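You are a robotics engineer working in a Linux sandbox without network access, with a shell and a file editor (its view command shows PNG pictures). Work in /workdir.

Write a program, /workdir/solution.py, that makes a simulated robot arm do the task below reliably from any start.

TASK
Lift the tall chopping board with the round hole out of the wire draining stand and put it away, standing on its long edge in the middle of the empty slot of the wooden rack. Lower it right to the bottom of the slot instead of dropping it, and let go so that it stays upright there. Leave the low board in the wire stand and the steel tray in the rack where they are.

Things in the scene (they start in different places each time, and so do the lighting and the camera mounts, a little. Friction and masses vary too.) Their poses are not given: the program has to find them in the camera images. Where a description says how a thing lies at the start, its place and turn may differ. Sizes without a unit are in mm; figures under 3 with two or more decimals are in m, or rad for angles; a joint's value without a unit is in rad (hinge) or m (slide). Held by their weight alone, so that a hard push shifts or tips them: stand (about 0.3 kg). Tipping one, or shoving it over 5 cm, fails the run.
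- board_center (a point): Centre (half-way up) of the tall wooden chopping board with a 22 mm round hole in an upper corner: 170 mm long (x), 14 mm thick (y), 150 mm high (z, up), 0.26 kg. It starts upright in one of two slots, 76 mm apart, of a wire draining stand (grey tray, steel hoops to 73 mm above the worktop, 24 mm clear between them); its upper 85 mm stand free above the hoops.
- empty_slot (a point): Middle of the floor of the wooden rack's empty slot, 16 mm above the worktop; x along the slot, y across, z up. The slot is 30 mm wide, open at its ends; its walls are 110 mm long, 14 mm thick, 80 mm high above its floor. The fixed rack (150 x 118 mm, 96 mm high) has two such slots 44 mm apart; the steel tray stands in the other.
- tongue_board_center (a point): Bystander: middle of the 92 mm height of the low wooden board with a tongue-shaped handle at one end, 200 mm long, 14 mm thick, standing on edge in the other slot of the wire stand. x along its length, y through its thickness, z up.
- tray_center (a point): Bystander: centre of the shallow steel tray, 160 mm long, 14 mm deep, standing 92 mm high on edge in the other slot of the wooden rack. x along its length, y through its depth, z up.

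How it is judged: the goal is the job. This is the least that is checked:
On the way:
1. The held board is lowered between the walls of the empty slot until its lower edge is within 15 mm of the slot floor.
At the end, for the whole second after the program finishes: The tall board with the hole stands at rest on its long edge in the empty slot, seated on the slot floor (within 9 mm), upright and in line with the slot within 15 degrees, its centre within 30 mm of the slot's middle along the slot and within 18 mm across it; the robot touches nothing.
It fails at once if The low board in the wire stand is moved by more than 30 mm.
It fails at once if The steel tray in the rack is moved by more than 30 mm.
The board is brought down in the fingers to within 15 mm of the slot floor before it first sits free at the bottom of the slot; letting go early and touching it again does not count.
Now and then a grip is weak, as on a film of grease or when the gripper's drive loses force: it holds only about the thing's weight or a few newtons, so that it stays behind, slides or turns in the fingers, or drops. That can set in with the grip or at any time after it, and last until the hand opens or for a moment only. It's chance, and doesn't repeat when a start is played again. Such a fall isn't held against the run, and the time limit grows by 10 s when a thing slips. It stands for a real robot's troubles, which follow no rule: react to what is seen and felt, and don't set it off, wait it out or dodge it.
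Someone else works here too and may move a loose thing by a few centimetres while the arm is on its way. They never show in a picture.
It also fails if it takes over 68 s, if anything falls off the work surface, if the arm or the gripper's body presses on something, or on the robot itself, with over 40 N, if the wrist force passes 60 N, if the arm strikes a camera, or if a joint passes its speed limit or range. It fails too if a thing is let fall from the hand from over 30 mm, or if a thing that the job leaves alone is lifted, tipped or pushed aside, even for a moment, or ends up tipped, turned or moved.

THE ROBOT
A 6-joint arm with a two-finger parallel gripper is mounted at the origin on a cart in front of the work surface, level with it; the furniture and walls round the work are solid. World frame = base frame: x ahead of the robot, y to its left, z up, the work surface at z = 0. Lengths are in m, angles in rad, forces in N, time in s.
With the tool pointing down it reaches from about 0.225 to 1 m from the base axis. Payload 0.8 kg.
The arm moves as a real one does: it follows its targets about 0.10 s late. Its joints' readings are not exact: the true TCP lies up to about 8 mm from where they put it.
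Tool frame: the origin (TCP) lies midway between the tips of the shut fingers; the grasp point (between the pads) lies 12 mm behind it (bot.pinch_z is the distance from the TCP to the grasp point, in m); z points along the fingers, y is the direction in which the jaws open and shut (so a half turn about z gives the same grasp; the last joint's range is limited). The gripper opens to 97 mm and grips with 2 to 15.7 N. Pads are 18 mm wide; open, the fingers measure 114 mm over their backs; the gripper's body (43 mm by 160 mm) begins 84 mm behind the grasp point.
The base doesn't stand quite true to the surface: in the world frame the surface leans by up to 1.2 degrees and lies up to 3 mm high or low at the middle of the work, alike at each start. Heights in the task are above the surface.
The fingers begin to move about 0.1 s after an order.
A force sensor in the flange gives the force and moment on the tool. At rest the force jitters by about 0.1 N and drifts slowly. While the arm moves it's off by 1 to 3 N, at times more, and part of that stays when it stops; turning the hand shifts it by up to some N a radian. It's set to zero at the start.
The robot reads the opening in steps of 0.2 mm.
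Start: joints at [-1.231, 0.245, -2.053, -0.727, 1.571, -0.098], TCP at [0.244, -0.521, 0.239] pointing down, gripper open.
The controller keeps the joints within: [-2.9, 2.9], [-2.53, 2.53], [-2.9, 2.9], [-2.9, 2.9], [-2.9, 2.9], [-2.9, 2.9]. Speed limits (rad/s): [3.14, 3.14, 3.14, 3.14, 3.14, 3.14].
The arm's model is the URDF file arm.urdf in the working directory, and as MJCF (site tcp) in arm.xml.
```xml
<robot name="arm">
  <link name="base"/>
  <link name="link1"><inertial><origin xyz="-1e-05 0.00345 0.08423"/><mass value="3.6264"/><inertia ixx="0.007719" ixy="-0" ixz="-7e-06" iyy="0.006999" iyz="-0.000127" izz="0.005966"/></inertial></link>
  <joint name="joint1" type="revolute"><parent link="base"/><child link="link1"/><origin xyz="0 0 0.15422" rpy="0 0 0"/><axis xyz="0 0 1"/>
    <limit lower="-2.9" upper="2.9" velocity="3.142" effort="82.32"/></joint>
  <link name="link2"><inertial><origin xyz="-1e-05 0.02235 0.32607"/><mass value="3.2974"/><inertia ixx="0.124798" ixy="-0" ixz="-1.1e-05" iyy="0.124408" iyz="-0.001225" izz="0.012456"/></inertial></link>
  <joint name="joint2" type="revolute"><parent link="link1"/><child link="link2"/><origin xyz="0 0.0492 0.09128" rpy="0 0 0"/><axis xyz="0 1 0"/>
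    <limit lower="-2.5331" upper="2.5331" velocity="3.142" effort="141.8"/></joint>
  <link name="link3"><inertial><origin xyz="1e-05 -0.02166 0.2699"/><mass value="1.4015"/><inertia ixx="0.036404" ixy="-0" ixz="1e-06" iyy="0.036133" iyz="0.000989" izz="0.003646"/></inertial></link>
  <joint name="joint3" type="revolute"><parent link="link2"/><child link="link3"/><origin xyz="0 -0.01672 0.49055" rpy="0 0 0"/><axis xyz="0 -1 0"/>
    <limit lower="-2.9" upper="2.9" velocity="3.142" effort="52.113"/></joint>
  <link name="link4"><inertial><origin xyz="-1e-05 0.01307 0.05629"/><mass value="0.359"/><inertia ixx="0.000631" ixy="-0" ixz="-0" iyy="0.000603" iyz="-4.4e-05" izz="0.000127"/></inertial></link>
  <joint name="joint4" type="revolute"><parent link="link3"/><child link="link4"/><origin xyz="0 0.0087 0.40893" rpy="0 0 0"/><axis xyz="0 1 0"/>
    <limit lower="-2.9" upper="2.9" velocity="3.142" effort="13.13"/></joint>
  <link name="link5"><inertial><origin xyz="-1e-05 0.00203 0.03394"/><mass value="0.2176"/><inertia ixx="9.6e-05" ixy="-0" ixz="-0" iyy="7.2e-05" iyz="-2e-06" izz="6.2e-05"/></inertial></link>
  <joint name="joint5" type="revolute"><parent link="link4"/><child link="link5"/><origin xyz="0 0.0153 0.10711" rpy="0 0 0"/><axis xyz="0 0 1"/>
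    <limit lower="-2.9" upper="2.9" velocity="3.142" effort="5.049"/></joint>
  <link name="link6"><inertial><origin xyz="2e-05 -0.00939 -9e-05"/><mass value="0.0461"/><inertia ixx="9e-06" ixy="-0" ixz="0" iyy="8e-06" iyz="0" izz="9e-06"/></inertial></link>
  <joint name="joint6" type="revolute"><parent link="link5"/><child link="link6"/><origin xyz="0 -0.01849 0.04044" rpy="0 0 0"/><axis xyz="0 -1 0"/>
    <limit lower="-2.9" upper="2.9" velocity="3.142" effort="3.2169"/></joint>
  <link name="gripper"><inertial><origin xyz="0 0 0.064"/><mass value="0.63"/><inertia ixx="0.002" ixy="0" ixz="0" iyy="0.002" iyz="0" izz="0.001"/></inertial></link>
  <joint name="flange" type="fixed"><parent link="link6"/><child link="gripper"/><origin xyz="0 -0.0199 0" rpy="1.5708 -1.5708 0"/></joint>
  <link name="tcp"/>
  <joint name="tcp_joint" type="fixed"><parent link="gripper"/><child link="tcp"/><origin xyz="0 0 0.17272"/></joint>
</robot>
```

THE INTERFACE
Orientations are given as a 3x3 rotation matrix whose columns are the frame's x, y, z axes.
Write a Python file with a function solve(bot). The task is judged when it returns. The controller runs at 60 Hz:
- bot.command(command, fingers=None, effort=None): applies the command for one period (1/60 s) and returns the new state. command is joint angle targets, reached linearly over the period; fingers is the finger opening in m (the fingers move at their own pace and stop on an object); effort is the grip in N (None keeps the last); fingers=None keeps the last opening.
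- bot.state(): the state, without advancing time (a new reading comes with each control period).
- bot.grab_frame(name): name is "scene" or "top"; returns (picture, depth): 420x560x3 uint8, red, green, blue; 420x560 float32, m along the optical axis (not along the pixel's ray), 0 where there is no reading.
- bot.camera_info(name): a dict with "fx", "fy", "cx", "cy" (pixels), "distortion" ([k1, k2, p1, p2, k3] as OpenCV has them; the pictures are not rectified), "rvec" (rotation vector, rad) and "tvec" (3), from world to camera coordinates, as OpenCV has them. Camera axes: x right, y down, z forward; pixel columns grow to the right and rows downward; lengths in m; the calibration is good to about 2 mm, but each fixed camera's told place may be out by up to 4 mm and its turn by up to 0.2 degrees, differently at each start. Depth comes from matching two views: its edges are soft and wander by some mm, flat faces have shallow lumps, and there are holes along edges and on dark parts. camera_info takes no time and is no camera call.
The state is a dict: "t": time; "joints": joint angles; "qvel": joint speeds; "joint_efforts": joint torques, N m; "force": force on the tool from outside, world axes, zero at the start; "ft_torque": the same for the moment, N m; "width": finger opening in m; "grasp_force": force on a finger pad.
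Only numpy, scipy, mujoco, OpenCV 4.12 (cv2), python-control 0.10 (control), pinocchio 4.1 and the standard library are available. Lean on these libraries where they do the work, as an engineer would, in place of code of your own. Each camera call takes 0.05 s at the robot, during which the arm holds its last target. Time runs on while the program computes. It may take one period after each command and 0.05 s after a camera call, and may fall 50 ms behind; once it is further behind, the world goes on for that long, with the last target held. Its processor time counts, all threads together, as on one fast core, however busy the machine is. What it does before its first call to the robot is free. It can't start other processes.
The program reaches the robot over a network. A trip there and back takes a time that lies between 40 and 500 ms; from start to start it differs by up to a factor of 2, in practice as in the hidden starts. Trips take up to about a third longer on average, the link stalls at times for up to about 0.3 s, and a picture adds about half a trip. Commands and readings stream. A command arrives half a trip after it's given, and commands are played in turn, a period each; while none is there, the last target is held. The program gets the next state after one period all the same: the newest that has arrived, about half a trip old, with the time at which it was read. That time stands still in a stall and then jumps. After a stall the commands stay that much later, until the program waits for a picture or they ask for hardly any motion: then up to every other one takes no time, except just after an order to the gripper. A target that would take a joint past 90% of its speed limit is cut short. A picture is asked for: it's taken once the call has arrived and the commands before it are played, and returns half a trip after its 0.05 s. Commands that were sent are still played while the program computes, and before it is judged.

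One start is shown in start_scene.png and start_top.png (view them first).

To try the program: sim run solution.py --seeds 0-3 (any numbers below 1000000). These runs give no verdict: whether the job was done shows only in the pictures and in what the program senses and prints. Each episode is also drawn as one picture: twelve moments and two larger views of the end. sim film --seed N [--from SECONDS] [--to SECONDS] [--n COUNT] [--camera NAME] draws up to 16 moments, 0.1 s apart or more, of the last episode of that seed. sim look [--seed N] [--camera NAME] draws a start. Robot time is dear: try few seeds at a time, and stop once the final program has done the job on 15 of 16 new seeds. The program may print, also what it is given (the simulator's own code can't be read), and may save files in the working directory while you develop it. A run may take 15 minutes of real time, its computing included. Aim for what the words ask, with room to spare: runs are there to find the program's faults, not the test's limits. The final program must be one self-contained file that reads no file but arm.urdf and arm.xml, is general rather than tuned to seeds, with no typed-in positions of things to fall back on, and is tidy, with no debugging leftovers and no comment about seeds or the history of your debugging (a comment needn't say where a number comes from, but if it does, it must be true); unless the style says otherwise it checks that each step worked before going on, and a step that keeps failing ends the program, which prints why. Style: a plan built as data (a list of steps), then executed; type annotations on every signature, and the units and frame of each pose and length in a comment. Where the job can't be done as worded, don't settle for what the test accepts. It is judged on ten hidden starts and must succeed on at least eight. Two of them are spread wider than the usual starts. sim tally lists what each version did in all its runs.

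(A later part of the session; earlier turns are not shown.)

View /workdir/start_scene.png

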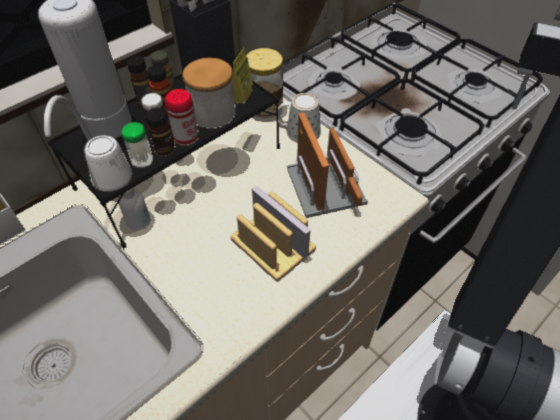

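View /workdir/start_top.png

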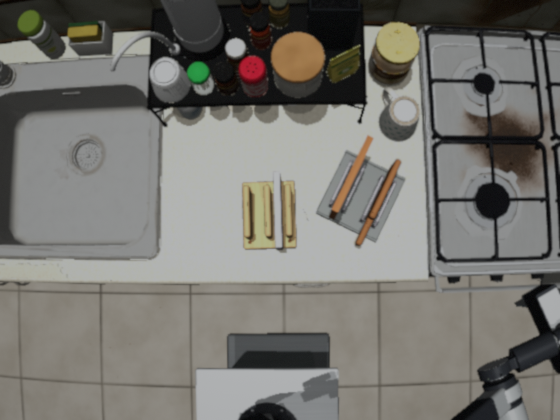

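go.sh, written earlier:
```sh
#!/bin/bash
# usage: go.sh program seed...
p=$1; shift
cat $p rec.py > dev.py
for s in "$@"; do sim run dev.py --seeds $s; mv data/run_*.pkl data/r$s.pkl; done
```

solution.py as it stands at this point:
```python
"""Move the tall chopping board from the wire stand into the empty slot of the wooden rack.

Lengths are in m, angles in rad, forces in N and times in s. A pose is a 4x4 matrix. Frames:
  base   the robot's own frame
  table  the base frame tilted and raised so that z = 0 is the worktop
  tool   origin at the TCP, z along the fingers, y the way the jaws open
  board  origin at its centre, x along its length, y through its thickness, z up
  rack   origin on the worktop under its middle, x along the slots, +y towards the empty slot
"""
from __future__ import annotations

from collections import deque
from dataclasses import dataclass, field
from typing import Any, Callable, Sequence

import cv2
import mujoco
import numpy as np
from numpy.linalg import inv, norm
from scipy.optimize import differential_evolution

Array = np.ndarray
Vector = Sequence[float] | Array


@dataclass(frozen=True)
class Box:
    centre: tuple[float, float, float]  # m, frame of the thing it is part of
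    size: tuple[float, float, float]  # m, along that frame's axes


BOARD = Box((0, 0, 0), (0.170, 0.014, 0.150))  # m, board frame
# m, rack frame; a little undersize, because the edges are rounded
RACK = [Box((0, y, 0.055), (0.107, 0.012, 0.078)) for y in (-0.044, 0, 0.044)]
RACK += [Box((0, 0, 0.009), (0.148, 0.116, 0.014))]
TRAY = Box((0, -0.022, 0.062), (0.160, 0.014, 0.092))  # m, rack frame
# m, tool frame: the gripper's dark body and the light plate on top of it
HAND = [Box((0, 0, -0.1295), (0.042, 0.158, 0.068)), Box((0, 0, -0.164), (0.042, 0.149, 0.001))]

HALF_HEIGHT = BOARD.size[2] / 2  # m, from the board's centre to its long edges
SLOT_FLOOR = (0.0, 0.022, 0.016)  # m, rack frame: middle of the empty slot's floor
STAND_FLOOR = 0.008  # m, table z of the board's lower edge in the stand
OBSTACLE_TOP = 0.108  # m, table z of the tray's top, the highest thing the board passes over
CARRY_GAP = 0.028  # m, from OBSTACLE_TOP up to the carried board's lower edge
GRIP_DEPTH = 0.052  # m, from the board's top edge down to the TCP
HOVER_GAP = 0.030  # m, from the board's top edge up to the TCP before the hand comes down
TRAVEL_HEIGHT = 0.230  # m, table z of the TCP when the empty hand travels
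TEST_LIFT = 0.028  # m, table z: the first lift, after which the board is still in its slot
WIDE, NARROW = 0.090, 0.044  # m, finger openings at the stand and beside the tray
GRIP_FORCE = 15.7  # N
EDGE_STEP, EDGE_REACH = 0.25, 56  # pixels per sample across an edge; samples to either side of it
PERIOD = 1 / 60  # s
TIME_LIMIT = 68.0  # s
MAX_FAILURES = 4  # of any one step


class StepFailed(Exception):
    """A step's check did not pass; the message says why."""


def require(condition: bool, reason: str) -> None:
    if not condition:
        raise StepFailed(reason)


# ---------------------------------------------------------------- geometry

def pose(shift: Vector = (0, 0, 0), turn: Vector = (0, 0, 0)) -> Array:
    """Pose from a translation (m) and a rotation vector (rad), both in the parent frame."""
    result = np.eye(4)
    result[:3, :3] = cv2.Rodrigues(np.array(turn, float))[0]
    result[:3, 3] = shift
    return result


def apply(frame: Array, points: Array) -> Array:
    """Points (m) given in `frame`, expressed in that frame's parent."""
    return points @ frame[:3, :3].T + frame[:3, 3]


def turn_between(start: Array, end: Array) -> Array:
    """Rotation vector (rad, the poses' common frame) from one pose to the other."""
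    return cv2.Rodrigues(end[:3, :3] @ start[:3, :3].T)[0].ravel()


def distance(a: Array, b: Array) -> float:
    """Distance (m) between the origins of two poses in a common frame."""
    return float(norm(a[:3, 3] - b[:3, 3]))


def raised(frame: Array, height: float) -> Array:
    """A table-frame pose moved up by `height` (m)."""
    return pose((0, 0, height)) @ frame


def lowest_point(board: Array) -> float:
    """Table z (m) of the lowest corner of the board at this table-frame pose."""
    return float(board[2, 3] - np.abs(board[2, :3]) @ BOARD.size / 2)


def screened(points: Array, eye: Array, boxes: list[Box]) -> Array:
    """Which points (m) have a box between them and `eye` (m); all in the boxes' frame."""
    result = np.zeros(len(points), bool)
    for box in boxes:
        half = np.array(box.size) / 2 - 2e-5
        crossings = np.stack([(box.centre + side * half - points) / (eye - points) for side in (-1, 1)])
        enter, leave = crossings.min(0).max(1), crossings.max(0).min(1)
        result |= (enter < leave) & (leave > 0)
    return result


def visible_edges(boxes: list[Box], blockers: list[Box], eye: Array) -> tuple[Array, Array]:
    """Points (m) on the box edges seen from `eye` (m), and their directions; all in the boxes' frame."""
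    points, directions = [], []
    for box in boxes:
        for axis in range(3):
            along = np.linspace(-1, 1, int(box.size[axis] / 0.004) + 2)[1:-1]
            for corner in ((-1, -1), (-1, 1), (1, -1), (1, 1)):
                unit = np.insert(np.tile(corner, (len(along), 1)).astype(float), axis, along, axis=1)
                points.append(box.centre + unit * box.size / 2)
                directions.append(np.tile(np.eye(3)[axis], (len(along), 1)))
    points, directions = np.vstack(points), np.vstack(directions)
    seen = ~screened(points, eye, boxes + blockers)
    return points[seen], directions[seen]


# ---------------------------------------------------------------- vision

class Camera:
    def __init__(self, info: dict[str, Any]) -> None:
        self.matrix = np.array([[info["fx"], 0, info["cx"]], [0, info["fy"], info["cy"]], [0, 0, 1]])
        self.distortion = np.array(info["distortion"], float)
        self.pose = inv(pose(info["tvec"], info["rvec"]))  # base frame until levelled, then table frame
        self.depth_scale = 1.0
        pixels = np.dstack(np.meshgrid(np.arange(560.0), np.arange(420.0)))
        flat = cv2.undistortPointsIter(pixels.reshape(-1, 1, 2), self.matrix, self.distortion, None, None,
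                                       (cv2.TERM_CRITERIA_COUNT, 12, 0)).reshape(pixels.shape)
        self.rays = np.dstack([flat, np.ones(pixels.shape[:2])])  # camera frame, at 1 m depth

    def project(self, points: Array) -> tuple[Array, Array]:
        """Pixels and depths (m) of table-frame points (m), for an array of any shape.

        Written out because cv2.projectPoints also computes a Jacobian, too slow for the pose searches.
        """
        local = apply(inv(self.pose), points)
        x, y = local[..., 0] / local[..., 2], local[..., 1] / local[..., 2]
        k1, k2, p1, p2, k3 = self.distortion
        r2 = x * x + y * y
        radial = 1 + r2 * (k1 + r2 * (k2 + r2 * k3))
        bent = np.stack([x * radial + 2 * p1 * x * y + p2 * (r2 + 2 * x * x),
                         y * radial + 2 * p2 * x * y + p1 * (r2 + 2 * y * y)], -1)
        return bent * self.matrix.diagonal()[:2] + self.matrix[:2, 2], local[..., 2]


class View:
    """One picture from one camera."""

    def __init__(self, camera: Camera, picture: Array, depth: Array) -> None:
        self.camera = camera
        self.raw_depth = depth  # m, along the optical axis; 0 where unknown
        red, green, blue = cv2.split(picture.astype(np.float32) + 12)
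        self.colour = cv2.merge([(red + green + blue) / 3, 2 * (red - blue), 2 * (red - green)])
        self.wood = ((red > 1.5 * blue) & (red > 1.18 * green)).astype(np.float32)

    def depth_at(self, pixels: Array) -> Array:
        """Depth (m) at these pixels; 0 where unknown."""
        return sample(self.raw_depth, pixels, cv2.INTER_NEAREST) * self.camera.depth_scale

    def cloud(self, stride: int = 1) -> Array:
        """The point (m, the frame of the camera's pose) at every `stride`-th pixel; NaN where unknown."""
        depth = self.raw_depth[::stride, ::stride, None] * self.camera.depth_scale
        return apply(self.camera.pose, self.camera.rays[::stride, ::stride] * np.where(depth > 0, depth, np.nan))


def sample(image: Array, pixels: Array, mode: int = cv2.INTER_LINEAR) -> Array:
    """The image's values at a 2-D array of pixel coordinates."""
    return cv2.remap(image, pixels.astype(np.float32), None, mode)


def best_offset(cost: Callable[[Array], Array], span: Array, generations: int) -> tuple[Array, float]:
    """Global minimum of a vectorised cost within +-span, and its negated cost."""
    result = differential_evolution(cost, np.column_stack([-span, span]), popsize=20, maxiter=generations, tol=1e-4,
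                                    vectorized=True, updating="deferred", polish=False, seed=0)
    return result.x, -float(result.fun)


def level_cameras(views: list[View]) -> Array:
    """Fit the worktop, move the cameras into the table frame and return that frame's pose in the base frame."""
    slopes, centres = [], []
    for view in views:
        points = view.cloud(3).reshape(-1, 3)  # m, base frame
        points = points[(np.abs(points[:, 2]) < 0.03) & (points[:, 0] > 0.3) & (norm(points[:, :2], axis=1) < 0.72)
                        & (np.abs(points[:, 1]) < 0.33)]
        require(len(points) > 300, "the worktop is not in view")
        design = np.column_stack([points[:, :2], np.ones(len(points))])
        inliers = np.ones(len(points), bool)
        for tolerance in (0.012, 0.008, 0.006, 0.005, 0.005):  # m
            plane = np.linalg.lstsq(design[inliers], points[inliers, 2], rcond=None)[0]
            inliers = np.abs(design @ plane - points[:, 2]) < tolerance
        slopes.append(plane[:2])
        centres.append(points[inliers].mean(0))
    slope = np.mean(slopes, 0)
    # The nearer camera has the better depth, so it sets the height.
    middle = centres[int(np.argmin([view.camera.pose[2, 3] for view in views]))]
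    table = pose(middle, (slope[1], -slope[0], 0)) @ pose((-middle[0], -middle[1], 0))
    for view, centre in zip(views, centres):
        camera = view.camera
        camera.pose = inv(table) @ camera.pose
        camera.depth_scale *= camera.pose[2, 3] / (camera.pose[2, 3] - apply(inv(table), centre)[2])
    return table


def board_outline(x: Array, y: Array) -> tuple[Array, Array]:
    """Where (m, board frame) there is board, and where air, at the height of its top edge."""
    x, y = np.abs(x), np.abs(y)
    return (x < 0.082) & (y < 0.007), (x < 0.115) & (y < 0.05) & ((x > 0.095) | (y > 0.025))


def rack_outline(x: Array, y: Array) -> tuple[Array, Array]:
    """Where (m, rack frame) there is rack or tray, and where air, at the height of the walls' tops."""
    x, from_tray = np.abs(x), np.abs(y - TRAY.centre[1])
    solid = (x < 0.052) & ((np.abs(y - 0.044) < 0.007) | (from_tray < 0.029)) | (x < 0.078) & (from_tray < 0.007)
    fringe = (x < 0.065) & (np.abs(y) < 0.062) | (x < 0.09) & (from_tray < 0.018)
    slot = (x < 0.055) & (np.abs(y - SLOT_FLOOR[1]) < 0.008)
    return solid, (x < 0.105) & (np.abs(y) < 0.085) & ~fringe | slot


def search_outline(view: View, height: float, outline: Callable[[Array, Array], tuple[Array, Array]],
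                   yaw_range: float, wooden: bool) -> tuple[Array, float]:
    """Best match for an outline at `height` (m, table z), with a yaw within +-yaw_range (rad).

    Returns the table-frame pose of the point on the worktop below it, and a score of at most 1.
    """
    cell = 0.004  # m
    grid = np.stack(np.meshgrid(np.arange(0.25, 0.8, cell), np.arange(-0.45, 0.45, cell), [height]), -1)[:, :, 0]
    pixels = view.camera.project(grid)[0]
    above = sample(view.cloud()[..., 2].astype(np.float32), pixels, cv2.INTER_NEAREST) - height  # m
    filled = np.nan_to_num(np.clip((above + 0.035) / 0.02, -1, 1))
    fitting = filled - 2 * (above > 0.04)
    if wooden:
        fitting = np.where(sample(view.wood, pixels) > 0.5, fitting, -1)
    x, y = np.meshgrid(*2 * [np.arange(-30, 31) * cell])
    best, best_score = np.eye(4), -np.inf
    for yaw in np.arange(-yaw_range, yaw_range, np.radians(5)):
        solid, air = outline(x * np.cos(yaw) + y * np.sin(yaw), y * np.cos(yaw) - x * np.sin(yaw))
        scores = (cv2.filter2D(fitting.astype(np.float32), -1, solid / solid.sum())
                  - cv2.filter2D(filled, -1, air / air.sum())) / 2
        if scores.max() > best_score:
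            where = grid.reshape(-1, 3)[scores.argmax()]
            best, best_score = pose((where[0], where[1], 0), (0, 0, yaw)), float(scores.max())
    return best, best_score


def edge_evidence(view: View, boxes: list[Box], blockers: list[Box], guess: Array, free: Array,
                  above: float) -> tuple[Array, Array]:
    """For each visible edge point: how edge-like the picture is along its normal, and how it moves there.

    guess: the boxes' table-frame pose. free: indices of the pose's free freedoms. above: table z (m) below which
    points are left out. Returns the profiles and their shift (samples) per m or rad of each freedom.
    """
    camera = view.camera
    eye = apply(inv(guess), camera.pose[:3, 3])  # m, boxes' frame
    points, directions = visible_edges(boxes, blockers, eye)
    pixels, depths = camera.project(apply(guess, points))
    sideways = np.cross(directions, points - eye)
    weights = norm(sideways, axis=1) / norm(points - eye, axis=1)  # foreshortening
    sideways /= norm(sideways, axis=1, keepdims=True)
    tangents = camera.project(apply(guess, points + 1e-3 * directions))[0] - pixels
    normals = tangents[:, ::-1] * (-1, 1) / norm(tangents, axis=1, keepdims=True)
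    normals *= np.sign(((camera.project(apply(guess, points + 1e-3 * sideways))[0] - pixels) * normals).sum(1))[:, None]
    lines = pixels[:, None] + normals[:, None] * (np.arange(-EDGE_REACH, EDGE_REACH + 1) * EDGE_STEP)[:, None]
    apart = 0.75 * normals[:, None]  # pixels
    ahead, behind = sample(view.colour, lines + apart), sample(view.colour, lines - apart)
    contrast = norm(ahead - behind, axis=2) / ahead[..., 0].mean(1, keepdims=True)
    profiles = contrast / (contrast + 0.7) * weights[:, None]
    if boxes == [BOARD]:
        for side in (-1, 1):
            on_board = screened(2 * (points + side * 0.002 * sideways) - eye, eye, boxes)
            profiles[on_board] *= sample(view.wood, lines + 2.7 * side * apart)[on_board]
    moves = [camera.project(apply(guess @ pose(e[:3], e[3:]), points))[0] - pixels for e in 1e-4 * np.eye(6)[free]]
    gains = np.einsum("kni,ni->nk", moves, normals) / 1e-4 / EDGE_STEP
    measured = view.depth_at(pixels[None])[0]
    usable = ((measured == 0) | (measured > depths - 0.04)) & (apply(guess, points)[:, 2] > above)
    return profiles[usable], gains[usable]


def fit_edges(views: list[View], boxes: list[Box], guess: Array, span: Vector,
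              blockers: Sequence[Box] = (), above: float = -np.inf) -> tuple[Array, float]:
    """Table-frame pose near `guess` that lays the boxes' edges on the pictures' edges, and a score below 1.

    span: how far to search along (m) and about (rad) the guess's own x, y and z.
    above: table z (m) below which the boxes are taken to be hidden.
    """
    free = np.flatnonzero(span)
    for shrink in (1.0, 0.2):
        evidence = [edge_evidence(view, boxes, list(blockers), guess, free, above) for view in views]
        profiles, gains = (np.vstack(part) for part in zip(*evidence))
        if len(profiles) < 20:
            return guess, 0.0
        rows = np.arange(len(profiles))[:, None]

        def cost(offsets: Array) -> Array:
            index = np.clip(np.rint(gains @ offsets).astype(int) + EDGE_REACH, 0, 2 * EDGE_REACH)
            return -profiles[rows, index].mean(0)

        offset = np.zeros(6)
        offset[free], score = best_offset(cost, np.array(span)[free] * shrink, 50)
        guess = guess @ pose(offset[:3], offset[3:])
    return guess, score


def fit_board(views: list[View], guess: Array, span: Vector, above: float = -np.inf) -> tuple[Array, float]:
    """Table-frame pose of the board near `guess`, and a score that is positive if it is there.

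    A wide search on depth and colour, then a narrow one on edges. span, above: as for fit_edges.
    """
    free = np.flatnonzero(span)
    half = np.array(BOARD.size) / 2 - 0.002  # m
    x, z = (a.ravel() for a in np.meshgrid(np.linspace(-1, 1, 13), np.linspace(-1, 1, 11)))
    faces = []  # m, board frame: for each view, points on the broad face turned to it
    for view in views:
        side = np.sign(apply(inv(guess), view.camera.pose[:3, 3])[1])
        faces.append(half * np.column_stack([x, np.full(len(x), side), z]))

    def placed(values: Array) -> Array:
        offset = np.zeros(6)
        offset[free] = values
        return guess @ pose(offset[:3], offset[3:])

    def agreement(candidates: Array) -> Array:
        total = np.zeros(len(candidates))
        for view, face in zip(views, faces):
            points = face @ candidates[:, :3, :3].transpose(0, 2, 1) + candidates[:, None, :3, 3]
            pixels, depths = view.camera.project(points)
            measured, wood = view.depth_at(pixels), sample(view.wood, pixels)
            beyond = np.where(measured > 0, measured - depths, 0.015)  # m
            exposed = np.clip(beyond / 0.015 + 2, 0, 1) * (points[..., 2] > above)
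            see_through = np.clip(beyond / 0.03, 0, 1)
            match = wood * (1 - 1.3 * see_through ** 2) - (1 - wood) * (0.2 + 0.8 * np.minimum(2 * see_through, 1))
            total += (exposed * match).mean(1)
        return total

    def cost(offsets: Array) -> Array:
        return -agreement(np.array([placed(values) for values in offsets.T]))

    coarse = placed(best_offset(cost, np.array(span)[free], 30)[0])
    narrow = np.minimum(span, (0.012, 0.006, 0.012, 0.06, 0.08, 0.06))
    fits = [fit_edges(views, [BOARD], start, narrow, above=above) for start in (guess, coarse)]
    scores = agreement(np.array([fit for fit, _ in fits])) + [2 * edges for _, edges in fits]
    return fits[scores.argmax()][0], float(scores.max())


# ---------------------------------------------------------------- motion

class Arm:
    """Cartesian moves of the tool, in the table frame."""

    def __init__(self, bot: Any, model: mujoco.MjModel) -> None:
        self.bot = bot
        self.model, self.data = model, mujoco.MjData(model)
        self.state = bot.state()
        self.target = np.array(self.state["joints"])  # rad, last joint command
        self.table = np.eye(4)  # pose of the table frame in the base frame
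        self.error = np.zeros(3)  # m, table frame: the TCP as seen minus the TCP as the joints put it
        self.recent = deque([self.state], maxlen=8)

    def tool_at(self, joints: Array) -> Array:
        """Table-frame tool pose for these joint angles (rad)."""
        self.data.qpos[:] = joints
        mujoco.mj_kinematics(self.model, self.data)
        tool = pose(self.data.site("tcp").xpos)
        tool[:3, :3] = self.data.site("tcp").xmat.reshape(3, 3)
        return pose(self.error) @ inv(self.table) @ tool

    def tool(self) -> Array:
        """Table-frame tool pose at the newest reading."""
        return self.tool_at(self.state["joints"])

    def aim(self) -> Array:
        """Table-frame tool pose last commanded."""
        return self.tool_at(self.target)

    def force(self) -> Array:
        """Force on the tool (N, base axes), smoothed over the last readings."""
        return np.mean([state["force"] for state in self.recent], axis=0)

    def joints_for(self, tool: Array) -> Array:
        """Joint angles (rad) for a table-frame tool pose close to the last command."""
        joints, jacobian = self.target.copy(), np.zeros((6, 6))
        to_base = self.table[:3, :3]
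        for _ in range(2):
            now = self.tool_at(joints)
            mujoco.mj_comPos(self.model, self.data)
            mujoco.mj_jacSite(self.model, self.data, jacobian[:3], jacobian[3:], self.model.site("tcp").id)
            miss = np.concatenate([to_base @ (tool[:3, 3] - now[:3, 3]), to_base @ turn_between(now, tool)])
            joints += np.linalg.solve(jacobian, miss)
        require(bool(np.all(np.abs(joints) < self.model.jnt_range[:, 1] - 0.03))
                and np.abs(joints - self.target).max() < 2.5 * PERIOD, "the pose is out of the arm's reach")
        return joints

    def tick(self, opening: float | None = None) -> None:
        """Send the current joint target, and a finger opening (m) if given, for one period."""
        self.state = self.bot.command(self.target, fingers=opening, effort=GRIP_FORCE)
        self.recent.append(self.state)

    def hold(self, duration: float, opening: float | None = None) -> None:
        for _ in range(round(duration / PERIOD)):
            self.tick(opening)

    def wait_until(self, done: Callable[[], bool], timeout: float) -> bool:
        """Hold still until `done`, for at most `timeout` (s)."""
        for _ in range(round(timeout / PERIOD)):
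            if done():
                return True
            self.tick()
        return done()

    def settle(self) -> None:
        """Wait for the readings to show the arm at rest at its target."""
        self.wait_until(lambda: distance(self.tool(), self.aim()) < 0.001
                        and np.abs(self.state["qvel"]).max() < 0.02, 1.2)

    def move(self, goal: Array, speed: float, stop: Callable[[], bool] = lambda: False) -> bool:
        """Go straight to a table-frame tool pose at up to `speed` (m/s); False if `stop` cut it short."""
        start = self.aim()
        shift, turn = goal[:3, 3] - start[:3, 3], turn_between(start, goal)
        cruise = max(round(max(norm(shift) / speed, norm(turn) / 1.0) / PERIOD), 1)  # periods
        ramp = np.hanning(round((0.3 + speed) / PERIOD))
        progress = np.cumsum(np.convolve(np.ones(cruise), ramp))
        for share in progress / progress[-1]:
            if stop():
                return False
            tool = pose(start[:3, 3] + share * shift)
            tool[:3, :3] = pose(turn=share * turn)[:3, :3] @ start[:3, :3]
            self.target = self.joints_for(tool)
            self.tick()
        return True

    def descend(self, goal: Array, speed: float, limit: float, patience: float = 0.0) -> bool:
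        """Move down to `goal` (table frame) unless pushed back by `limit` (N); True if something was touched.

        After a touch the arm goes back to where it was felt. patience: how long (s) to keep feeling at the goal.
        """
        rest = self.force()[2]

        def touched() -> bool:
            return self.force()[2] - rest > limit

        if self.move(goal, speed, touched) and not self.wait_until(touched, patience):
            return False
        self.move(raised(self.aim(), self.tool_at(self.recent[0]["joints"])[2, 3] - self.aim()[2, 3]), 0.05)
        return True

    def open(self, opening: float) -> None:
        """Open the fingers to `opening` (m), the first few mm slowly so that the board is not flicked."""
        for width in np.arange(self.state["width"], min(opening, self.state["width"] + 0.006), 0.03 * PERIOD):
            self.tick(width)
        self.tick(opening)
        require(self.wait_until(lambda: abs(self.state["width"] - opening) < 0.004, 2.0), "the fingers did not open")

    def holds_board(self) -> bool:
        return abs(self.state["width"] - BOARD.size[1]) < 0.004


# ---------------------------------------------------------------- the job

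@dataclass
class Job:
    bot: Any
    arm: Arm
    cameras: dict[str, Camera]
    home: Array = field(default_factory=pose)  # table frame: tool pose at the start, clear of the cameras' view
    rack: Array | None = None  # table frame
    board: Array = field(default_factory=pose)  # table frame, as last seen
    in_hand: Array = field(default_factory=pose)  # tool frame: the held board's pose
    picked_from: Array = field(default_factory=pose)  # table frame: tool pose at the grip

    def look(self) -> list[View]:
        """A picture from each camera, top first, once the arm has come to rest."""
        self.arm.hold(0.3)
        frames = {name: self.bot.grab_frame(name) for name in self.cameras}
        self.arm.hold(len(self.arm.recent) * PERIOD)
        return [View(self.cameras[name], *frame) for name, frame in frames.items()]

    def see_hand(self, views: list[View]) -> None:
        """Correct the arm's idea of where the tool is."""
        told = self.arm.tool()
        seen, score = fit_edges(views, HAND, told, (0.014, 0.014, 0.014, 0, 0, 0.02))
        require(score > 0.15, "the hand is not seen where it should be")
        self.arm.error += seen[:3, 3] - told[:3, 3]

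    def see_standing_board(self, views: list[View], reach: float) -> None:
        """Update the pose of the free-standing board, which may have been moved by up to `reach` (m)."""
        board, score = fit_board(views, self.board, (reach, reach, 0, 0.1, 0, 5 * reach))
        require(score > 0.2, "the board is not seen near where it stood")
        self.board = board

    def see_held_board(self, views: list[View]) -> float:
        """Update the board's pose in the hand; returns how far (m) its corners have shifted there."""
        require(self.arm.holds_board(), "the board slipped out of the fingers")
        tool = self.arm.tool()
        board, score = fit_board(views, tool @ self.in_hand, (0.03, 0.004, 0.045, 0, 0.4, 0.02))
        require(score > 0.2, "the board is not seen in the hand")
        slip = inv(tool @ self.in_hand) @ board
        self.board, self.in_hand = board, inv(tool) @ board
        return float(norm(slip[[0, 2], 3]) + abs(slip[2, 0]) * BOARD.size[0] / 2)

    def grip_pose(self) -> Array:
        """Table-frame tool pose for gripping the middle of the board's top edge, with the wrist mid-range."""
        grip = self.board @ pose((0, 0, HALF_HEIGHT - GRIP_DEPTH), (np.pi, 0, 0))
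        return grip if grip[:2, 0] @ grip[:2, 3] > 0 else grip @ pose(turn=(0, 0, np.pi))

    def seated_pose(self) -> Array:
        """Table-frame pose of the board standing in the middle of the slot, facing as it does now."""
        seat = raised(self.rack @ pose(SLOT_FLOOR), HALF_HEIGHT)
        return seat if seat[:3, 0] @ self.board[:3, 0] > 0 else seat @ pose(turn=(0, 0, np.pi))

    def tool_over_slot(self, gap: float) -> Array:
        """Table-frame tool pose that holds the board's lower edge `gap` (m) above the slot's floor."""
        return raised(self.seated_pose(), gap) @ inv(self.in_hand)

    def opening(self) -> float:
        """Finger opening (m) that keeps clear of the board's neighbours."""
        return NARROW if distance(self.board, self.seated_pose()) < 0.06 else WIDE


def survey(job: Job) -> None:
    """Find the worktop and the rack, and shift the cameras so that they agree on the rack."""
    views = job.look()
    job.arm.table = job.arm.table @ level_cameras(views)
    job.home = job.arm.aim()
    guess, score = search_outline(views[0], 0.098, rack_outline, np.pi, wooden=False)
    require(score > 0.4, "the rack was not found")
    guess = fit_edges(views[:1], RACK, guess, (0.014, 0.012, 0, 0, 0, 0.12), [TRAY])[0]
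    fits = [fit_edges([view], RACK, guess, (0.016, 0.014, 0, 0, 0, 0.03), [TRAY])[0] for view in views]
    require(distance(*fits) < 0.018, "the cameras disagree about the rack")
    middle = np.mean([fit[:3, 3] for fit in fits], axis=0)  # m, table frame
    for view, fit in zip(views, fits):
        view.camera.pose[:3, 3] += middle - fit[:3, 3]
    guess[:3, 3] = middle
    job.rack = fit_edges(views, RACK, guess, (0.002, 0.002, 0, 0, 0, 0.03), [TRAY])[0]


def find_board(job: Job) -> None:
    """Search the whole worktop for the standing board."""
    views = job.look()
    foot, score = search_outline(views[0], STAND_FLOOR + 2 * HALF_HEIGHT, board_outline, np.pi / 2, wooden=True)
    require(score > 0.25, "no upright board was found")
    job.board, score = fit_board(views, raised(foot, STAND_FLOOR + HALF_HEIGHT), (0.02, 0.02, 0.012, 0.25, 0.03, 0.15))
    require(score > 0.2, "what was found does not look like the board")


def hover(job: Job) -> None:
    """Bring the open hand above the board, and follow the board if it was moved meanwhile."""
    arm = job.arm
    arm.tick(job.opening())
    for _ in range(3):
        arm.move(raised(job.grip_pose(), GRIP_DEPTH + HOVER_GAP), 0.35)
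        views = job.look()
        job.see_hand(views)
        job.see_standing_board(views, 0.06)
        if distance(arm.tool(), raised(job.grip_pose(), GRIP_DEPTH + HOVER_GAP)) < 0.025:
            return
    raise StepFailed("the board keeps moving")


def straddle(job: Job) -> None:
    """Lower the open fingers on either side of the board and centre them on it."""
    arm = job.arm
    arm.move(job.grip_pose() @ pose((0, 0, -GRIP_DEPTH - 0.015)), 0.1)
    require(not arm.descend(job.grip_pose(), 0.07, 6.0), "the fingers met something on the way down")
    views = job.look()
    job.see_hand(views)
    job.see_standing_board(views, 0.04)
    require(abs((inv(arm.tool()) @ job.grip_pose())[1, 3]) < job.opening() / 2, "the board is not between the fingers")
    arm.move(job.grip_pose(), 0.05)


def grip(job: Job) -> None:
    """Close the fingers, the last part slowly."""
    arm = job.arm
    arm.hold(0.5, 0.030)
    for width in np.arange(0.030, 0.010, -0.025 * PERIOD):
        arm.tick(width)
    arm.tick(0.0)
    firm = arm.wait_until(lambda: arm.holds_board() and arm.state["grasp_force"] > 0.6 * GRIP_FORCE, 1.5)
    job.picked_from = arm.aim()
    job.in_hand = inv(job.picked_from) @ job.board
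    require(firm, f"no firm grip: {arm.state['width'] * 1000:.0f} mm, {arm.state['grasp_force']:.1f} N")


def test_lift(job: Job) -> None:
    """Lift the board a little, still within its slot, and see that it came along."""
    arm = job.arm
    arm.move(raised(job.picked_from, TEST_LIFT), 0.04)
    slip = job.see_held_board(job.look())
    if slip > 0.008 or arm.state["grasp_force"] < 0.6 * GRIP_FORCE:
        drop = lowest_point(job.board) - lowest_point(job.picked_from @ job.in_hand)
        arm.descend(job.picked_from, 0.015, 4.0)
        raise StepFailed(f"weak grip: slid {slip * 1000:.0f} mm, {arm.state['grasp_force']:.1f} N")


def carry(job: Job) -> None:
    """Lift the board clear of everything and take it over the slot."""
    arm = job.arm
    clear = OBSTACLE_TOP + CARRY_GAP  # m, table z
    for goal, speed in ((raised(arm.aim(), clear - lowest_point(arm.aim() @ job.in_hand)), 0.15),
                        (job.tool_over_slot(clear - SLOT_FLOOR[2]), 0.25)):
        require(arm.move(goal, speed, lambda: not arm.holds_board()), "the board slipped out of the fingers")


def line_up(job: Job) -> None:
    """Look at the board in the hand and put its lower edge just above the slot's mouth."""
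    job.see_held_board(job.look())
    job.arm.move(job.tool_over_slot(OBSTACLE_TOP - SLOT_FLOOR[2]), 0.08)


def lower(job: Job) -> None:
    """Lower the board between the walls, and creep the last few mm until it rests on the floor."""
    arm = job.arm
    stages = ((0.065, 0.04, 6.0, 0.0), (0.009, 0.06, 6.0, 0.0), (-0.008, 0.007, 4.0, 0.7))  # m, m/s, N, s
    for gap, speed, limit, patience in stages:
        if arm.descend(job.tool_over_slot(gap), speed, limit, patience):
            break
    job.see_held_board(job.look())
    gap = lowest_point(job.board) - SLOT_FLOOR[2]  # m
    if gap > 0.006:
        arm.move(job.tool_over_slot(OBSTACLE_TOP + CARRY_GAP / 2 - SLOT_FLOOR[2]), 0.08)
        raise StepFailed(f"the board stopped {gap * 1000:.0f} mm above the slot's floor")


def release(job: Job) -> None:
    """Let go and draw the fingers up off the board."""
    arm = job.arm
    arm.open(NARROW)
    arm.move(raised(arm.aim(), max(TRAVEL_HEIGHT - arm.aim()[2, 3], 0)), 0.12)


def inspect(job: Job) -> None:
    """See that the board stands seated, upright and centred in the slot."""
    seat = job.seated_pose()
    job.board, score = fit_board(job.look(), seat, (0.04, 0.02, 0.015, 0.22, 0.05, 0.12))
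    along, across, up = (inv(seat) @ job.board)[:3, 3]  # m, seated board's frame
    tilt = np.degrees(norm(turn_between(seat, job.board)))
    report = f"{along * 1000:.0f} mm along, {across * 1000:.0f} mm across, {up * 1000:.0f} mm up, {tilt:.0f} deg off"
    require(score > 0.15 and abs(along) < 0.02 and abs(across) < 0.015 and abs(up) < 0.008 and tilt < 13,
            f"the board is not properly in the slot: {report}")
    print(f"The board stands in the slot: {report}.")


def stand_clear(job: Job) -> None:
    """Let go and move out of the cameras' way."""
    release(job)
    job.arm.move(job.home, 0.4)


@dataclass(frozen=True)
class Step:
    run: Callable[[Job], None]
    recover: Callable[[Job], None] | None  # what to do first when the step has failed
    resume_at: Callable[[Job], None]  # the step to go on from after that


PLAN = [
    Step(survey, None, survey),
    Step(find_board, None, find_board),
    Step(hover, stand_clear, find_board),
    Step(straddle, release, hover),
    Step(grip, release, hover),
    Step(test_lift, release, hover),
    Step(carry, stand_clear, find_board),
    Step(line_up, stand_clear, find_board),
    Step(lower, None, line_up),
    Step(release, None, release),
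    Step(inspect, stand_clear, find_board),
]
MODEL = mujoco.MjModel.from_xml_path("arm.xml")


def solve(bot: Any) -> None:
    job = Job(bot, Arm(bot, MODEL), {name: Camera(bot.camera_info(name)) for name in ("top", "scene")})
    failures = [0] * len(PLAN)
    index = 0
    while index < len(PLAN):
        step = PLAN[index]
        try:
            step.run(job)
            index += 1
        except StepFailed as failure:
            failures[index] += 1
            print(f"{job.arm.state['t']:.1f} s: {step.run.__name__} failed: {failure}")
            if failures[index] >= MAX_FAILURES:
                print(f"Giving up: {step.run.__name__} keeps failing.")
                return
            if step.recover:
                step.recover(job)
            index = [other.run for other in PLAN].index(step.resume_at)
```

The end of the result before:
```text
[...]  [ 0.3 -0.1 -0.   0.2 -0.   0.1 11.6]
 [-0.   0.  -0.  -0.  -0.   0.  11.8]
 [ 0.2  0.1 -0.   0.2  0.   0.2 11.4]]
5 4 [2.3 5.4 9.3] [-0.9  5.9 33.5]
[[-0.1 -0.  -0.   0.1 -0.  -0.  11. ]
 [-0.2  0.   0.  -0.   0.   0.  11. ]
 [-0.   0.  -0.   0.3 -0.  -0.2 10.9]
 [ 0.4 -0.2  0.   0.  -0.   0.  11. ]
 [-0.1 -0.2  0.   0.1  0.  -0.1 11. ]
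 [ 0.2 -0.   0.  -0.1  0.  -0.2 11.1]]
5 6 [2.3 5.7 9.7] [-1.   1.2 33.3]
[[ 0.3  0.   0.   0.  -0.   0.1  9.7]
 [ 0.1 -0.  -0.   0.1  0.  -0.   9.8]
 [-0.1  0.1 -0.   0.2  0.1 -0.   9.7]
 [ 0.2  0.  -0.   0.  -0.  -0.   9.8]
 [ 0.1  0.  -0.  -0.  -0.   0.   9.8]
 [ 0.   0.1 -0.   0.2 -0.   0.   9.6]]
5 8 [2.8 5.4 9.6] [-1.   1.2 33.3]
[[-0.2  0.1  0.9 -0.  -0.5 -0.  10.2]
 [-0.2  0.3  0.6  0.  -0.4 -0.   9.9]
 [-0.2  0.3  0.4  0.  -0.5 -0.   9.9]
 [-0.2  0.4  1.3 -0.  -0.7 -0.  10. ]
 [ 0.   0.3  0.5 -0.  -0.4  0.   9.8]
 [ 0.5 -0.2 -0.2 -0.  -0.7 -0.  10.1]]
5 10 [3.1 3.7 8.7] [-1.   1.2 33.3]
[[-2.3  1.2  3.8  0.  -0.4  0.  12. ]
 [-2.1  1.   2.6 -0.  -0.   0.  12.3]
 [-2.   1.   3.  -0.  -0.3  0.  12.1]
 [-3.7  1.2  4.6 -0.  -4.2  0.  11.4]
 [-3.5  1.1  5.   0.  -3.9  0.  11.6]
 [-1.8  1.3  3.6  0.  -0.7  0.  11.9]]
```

```bash
cd /workdir; python3 - <<'E'
s=open('solution.py').read()
def rep(a,b):
    global s
    assert s.count(a)==1,a
    s=s.replace(a,b)
rep('''def require(''','''class BoardLost(StepFailed):
    """The board is no longer between the fingers."""


def require(''')
rep("OBSTACLE_TOP =","WALL_TOP = 0.096  # m, table z of the tops of the rack's walls\nOBSTACLE_TOP =")
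rep("GRIP_FORCE = 15.7  # N","SLIP = 0.010  # m, a shift of the board in the hand that is more than the cameras' error\nGRIP_FORCE = 15.7  # N\nFIRM_FORCE = 10.0  # N, least pad force of a sound grip")
s=s[:s.index("@dataclass\nclass Job")]+'''@dataclass
class Job:
    bot: Any
    arm: Arm
    cameras: dict[str, Camera]
    home: Array = field(default_factory=pose)  # table frame: tool pose at the start, out of the cameras' way
    rack: Array = field(default_factory=pose)  # table frame
    board: Array = field(default_factory=pose)  # table frame: where the board was last seen standing free
    in_hand: Array = field(default_factory=pose)  # tool frame: the held board's pose

    def look(self) -> list[View]:
        """A picture from each camera, top first, once the arm has come to rest."""
        self.arm.hold(0.3)
        frames = {name: self.bot.grab_frame(name) for name in self.cameras}
        self.arm.hold(len(self.arm.recent) * PERIOD)
        return [View(self.cameras[name], *frame) for name, frame in frames.items()]

    def in_rack(self, board: Array) -> bool:
        """Whether a board at this table-frame pose is in or above the rack."""
        return bool(norm(board[:2, 3] - self.rack[:2, 3]) < 0.07)

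    def fit_board(self, views: list[View], guess: Array, span: Vector) -> Array:
        """As fit_board, leaving out what the rack hides; fails if the board is not there."""
        board, score = fit_board(views, guess, span, WALL_TOP + 0.005 if self.in_rack(guess) else -np.inf)
        require(score > 0.4, "the board is not seen where it should be")
        return board

    def see_hand(self, views: list[View]) -> None:
        """Correct the arm's idea of where the tool is."""
        told = self.arm.tool()
        seen, score = fit_edges(views, HAND, told, (0.014, 0.014, 0.014, 0, 0, 0.02))
        require(score > 0.15, "the hand is not seen where it should be")
        self.arm.error += seen[:3, 3] - told[:3, 3]

    def see_standing_board(self, views: list[View], reach: float) -> None:
        """Update the pose of the free-standing board, which may have been moved by up to `reach` (m)."""
        self.board = plumbed(self.fit_board(views, self.board, (reach, reach, 0, 0.15, 0, 5 * reach)))

    def see_slip(self, views: list[View]) -> float:
        """How far (m) the board has shifted in the fingers; a real shift updates its pose in the hand."""
        self.check_held()
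        expected = self.arm.tool() @ self.in_hand
        shift = inv(expected) @ self.fit_board(views, expected, (0.03, 0.003, 0.045, 0, 0.4, 0))
        slip = float(max(norm(shift[[0, 2], 3]), abs(shift[2, 0]) * BOARD.size[0] / 2))
        if slip > SLIP:
            self.in_hand = self.in_hand @ shift
        return slip

    def check_held(self) -> None:
        if not self.arm.holds_board():
            raise BoardLost("the board slipped out of the fingers")

    def move_held(self, goal: Array, speed: float) -> None:
        """Move the tool to `goal` (table frame) at `speed` (m/s), stopping if the board is lost."""
        self.arm.move(goal, speed, lambda: not self.arm.holds_board())
        self.check_held()

    def grip_pose(self) -> Array:
        """Table-frame tool pose for gripping the middle of the board's top edge, with the wrist mid-range."""
        tool = self.board @ pose((0, 0, HALF_HEIGHT - GRIP_DEPTH), (np.pi, 0, 0))
        return tool if tool[:2, 0] @ tool[:2, 3] > 0 else tool @ pose(turn=(0, 0, np.pi))

    def seated_pose(self) -> Array:
        """Table-frame pose of the board standing in the middle of the slot, facing as it does now."""
        seat = raised(self.rack @ pose(SLOT_FLOOR), HALF_HEIGHT)
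        return seat if seat[:3, 0] @ self.board[:3, 0] > 0 else seat @ pose(turn=(0, 0, np.pi))

    def tool_over_slot(self, height: float) -> Array:
        """Table-frame tool pose that holds the board over the slot, its lower edge at `height` (m, table z)."""
        return raised(self.seated_pose(), height - SLOT_FLOOR[2]) @ inv(self.in_hand)

    def opening(self) -> float:
        """Finger opening (m) that keeps clear of the board's neighbours."""
        return NARROW if self.in_rack(self.board) else WIDE


def survey(job: Job) -> None:
    """Find the worktop and the rack, and shift the cameras so that they agree on the rack."""
    views = job.look()
    job.arm.table = job.arm.table @ level_cameras(views)
    job.home = job.arm.aim()
    guess, score = search_outline(views[0], WALL_TOP + 0.002, rack_outline, np.pi, wooden=False)
    require(score > 0.4, "the rack was not found")
    guess = fit_edges(views[:1], RACK, guess, (0.014, 0.012, 0, 0, 0, 0.12), [TRAY])[0]
    fits = [fit_edges([view], RACK, guess, (0.016, 0.014, 0, 0, 0, 0.03), [TRAY])[0] for view in views]
    require(distance(*fits) < 0.018, "the cameras disagree about the rack")
    middle = np.mean([fit[:3, 3] for fit in fits], axis=0)  # m, table frame
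    for view, fit in zip(views, fits):
        view.camera.pose[:3, 3] += middle - fit[:3, 3]
    guess[:3, 3] = middle
    job.rack = fit_edges(views, RACK, guess, (0.002, 0.002, 0, 0, 0, 0.03), [TRAY])[0]


def find_board(job: Job) -> None:
    """Search the whole worktop for the standing board."""
    views = job.look()
    foot, score = search_outline(views[0], STAND_FLOOR + 2 * HALF_HEIGHT, board_outline, np.pi / 2, wooden=True)
    require(score > 0.25, "no upright board was found")
    guess = raised(foot, HALF_HEIGHT + (SLOT_FLOOR[2] if job.in_rack(foot) else STAND_FLOOR))
    job.board = plumbed(job.fit_board(views, guess, (0.02, 0.02, 0.012, 0.25, 0, 0.15)))


def hover(job: Job) -> None:
    """Bring the open hand above the board, and follow the board if it was moved meanwhile."""
    arm = job.arm
    arm.tick(job.opening())
    for _ in range(3):
        arm.move(raised(job.grip_pose(), GRIP_DEPTH + HOVER_GAP), 0.35)
        views = job.look()
        job.see_hand(views)
        job.see_standing_board(views, 0.06)
        if distance(arm.tool(), raised(job.grip_pose(), GRIP_DEPTH + HOVER_GAP)) < 0.025:
            return
    raise StepFailed("the board keeps moving")


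def straddle(job: Job) -> None:
    """Lower the open fingers on either side of the board."""
    job.arm.move(job.grip_pose() @ pose((0, 0, -GRIP_DEPTH - 0.02)), 0.1)
    require(not job.arm.descend(job.grip_pose(), 0.07, 6.0), "the fingers met something on the way down")


def centre(job: Job) -> None:
    """Centre the fingers on the board, so that closing them does not shove the stand."""
    views = job.look()
    job.see_hand(views)
    job.see_standing_board(views, 0.04)
    aside = (inv(job.arm.tool()) @ job.grip_pose())[1, 3]  # m, tool frame
    require(abs(aside) < job.arm.state["width"] / 2, "the board is not between the fingers")
    job.arm.move(job.grip_pose(), 0.06)


def grip(job: Job) -> None:
    """Close the fingers, the last part slowly."""
    arm = job.arm
    arm.hold(0.5, 0.028)
    for width in np.arange(0.028, 0.010, -0.025 * PERIOD):
        arm.tick(width)
    arm.tick(0.0)
    firm = arm.wait_until(lambda: arm.holds_board() and arm.state["grasp_force"] > FIRM_FORCE, 1.2)
    require(firm, f"no firm grip: {arm.state['width'] * 1000:.0f} mm, {arm.state['grasp_force']:.1f} N")
    job.in_hand = inv(arm.aim()) @ job.board


def lift_to(job: Job, height: float, speed: float) -> None:
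    """Raise the board's lower edge to `height` (m, table z) at `speed` (m/s), and see that the grip holds."""
    arm = job.arm
    job.move_held(raised(arm.aim(), height - lowest_point(arm.aim() @ job.in_hand)), speed)
    slip = job.see_slip(job.look())
    require(slip <= SLIP and arm.state["grasp_force"] > FIRM_FORCE,
            f"weak grip: slid {slip * 1000:.0f} mm, {arm.state['grasp_force']:.1f} N on the pads")


def test_lift(job: Job) -> None:
    """Lift the board a little, so that it is still within its slot."""
    lift_to(job, lowest_point(job.board) + TEST_LIFT, 0.04)


def lift_clear(job: Job) -> None:
    """Lift the board above everything it must pass over."""
    lift_to(job, OBSTACLE_TOP + CARRY_GAP, 0.15)


def carry(job: Job) -> None:
    """Take the board over the slot."""
    job.move_held(job.tool_over_slot(OBSTACLE_TOP + CARRY_GAP), 0.25)


def line_up(job: Job) -> None:
    """Look at the hand and the board in it, and put the lower edge just above the slot's mouth."""
    views = job.look()
    job.see_hand(views)
    job.see_slip(views)
    job.move_held(job.tool_over_slot(OBSTACLE_TOP), 0.08)


def lower(job: Job) -> None:
    """Lower the board between the walls, and creep the last few mm until it rests on the floor."""
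    arm = job.arm
    floor = SLOT_FLOOR[2]  # m, table z
    # table z of the lower edge (m), speed (m/s), force that counts as a touch (N), time to keep feeling (s)
    stages = ((WALL_TOP - 0.015, 0.04, 6.0, 0.0), (floor + 0.010, 0.06, 6.0, 0.0), (floor - 0.010, 0.007, 4.0, 0.7))
    for height, speed, limit, patience in stages:
        touched = arm.descend(job.tool_over_slot(height), speed, limit, patience)
        job.check_held()
        if touched:
            break
    if lowest_point(arm.aim() @ job.in_hand) > floor + 0.008:
        job.see_slip(job.look())
    gap = lowest_point(arm.aim() @ job.in_hand) - floor  # m
    require(gap <= 0.008, f"the board stopped {gap * 1000:.0f} mm above the slot's floor")


def release(job: Job) -> None:
    """Let go and draw the fingers up off the board."""
    arm = job.arm
    arm.open(max(NARROW, arm.state["width"]))
    arm.move(raised(arm.aim(), max(TRAVEL_HEIGHT - arm.aim()[2, 3], 0)), 0.15)


def inspect(job: Job) -> None:
    """See that the board stands seated, upright and centred in the slot."""
    if job.arm.state["t"] > TIME_LIMIT - 8:
        print("The board was set down in the slot; there is no time left to inspect it.")
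        return
    job.arm.move(job.home, 0.4)
    find_board(job)
    seat = job.seated_pose()
    along, across, up = (inv(seat) @ job.board)[:3, 3]  # m, seated board's frame
    tilt = np.degrees(norm(turn_between(seat, job.board)))
    report = f"{along * 1000:.0f} mm along, {across * 1000:.0f} mm across, {up * 1000:.0f} mm up, {tilt:.0f} deg off"
    require(abs(along) < 0.02 and abs(across) < 0.015 and abs(up) < 0.008 and tilt < 14,
            f"the board is not properly in the slot: {report}")
    print(f"The board stands in the slot: {report}.")


def loosen(job: Job) -> None:
    """Open the fingers where they are."""
    job.arm.open(job.opening())


def put_back(job: Job) -> None:
    """Stand the board where it was picked up, and open the fingers."""
    arm = job.arm
    down = job.board @ inv(job.in_hand)
    if arm.aim()[2, 3] - down[2, 3] > TEST_LIFT + 0.005:
        arm.move(raised(down, arm.aim()[2, 3] - down[2, 3]), 0.05)
    if not arm.descend(raised(down, 0.008), 0.08, 5.0):
        arm.descend(raised(down, -0.004), 0.012, 3.0)
    loosen(job)


def back_out(job: Job) -> None:
    """Raise the held board out of the slot."""
    job.arm.move(job.tool_over_slot(OBSTACLE_TOP + CARRY_GAP / 2), 0.1)


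def stand_clear(job: Job) -> None:
    """Take the empty hand out of the cameras' way."""
    release(job)
    job.arm.move(job.home, 0.4)


@dataclass(frozen=True)
class Step:
    run: Callable[[Job], None]
    recover: Callable[[Job], None] | None  # what to do when the step has failed
    resume_at: Callable[[Job], None]  # the step to go on from after that


PLAN = [
    Step(survey, None, survey),
    Step(find_board, None, find_board),
    Step(hover, stand_clear, find_board),
    Step(straddle, release, hover),
    Step(centre, release, hover),
    Step(grip, loosen, centre),
    Step(test_lift, put_back, centre),
    Step(lift_clear, put_back, centre),
    Step(carry, None, carry),
    Step(line_up, None, line_up),
    Step(lower, back_out, line_up),
    Step(release, None, release),
    Step(inspect, None, find_board),
]
MODEL = mujoco.MjModel.from_xml_path("arm.xml")


def solve(bot: Any) -> None:
    job = Job(bot, Arm(bot, MODEL), {name: Camera(bot.camera_info(name)) for name in ("top", "scene")})
    order = [step.run for step in PLAN]
    failures = [0] * len(PLAN)
    index = 0
    while index < len(PLAN):
        step = PLAN[index]
        try:
            step.run(job)
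            index += 1
            continue
        except StepFailed as failure:
            print(f"{job.arm.state['t']:.1f} s: {step.run.__name__} failed: {failure}")
            lost = isinstance(failure, BoardLost)
        failures[index] += 1
        if failures[index] >= MAX_FAILURES:
            print(f"Giving up: {step.run.__name__} keeps failing.")
            return
        recover, resume_at = (stand_clear, find_board) if lost else (step.recover, step.resume_at)
        try:
            if recover:
                recover(job)
        except StepFailed as failure:
            print(f"Giving up: {recover.__name__} failed: {failure}")
            return
        index = order.index(resume_at)
'''
rep('''def screened(''','''def plumbed(board: Array) -> Array:
    """The board's table-frame pose, made exactly upright if its lean is within the cameras' error."""
    if board[2, 2] < np.cos(0.04):
        return board
    return pose(board[:3, 3], (0, 0, np.arctan2(board[1, 0], board[0, 0])))


def screened(''')
i=s.index("    def settle(");j=s.index("    def move(");s=s[:i]+s[j:]
open('solution.py','w').write(s)
r=open('rec.py').read()
r+='''
def _wrap(name,show):
    f=getattr(Job,name)
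    def g(job,*a):
        r=f(job,*a);print('    %.1f'%job.arm.state['t'],name,show(job,r));return r
    setattr(Job,name,g)
np.set_printoptions(precision=1,suppress=True)
_wrap('see_hand',lambda j,r:j.arm.error*1e3)
_wrap('see_slip',lambda j,r:'%.1f gf %.1f'%(r*1e3,j.arm.state['grasp_force']))
_fb=fit_board
def fit_board(V,g,sp,ab):
    r=_fb(V,g,sp,ab);X=inv(g)@r[0];print('      fit',r[0][:3,3]*1e3,X[:3,3]*1e3,turn_between(np.eye(4),X)*57.3,'%.2f'%r[1]);DBG.append((g,sp,ab,r));return r
_ds=Arm.descend
def _d(a,g,*k):
    r=_ds(a,g,*k)
    if r: print('    %.1f touch at %.1f above goal'%(a.state['t'],(a.aim()[2,3]-g[2,3])*1e3))
    return r
Arm.descend=_d
'''
open('rec.py','w').write(r)
E
./go.sh solution.py 1 2 3
```

```text
seed 1: ran (36.1 s, 2.65 s of it while the program computed)
  peaks (forces smoothed over 0.04 s; joint_speed as a share of its limit): {'wrist_N': 24.91, 'joint_speed': 0.34}
  printed:
          fit [ 478.2 -197.5   83.7] [ 1.4 -3.2  0.7] [-0.7  0.  -1.6] 1.80
        7.0 see_hand [2.3 5.  4.2]
          fit [ 478.4 -197.6   83.7] [ 0.2 -0.  -0. ] [-0.8  0.   0.1] 1.05
        10.7 see_hand [2.  5.3 3.6]
          fit [ 478.5 -197.6   83.7] [ 0.1  0.  -0. ] [-0.6  0.  -0.1] 0.91
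          fit [ 478.5 -196.8  112.9] [-0.3  0.9  0.9] [ 0.   0.1 -0. ] 0.87
        15.6 see_slip 1.0 gf 15.7
          fit [ 479.  -197.8  211. ] [0.8 0.1 0.3] [ 0.  -0.1 -0. ] 0.97
        18.5 see_slip 0.8 gf 15.7
        22.1 see_hand [1.2 5.2 5.3]
          fit [431.2 159.3 213.7] [-0.2  0.1  1.1] [ 0.  -0.4  0. ] 1.49
        22.1 see_slip 1.1 gf 15.7
        28.1 touch at 9.6 above goal
          fit [432.7 160.   92.2] [-1.8 -1.6  1.2] [-0.3 -0.  -2. ] 1.43
    The board stands in the slot: 1 mm along, 1 mm across, 1 mm up, 0 deg off.
seed 1 drawn, picture: /workdir/pics/film_15_1.png
1 run
seed 2: ran (32.1 s, 2.6 s of it while the program computed)
  peaks (forces smoothed over 0.04 s; joint_speed as a share of its limit): {'wrist_N': 18.25, 'joint_speed': 0.26}
  printed:
          fit [554.1  85.8  86.2] [-0.6  3.7  3.2] [-0.2  0.  -5.1] 1.64
        7.0 see_hand [1.3 6.2 4.1]
          fit [553.9  85.8  86.2] [-0.2 -0.  -0. ] [ 0.  -0.  -0.1] 1.24
        10.3 see_hand [1.3 6.1 3.8]
          fit [553.8  85.8  86.1] [-0.1 -0.  -0. ] [-0.5  0.   0.2] 0.85
          fit [553.   86.7 116.6] [-0.6  0.1  2.4] [ 0.  0. -0.] 0.88
        14.6 see_slip 2.5 gf 15.7
          fit [554.4  85.6 211.8] [0.5 0.1 0.6] [ 0.  -0.2 -0. ] 0.94
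        17.1 see_slip 0.8 gf 15.7
        19.9 see_hand [3.6 5.3 2.9]
          fit [ 531.5 -101.   207.9] [ 1.4  0.1 -2.3] [-0.   0.3 -0. ] 1.25
        19.9 see_slip 2.7 gf 15.7
        25.1 touch at 13.4 above goal
          fit [ 531.  -100.2   91.6] [ 5.3 -1.3  0.6] [-0.3 -0.  -1.6] 1.37
    The board stands in the slot: 3 mm along, 0 mm across, 1 mm up, 0 deg off.
seed 2 drawn, picture: /workdir/pics/film_16_2.png
1 run
seed 3: ran (34.77 s, 2.54 s of it while the program computed)
  peaks (forces smoothed over 0.04 s; joint_speed as a share of its limit): {'wrist_N': 18.96, 'joint_speed': 0.27}
  printed:
          fit [ 547.3 -129.4   86.6] [-6.7 -1.2  3.6] [-0.6  0.  -0.3] 1.87
        7.2 see_hand [4.5 1.6 5.3]
          fit [ 547.1 -129.    86.6] [-0.2  0.4 -0. ] [-0.6  0.  -0.4] 1.04
        10.9 see_hand [3.9 1.  4.3]
          fit [ 547.3 -129.    86.6] [ 0.2  0.1 -0. ] [-0.4  0.   0.5] 0.94
          fit [ 547.  -127.7  115.9] [-0.7  0.5  1.1] [-0.   0.7  0. ] 0.73
        15.6 see_slip 1.3 gf 15.7
          fit [ 548.  -129.7  209.9] [ 0.9 -0.5 -1. ] [-0.   0.5  0. ] 0.98
        18.4 see_slip 1.4 gf 15.7
        21.5 see_hand [4.  2.2 3.5]
          fit [566.9  80.3 209.1] [-0.3 -0.6 -1.1] [-0. -0. -0.] 1.18
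        21.5 see_slip 1.2 gf 15.7
        26.8 touch at 13.0 above goal
          fit [568.7  78.6  92.2] [ 2.7 -3.4  1.2] [0.  0.  2.8] 1.27
    The board stands in the slot: 2 mm along, -1 mm across, 1 mm up, 0 deg off.
seed 3 drawn, picture: /workdir/pics/film_17_3.png
1 run
```

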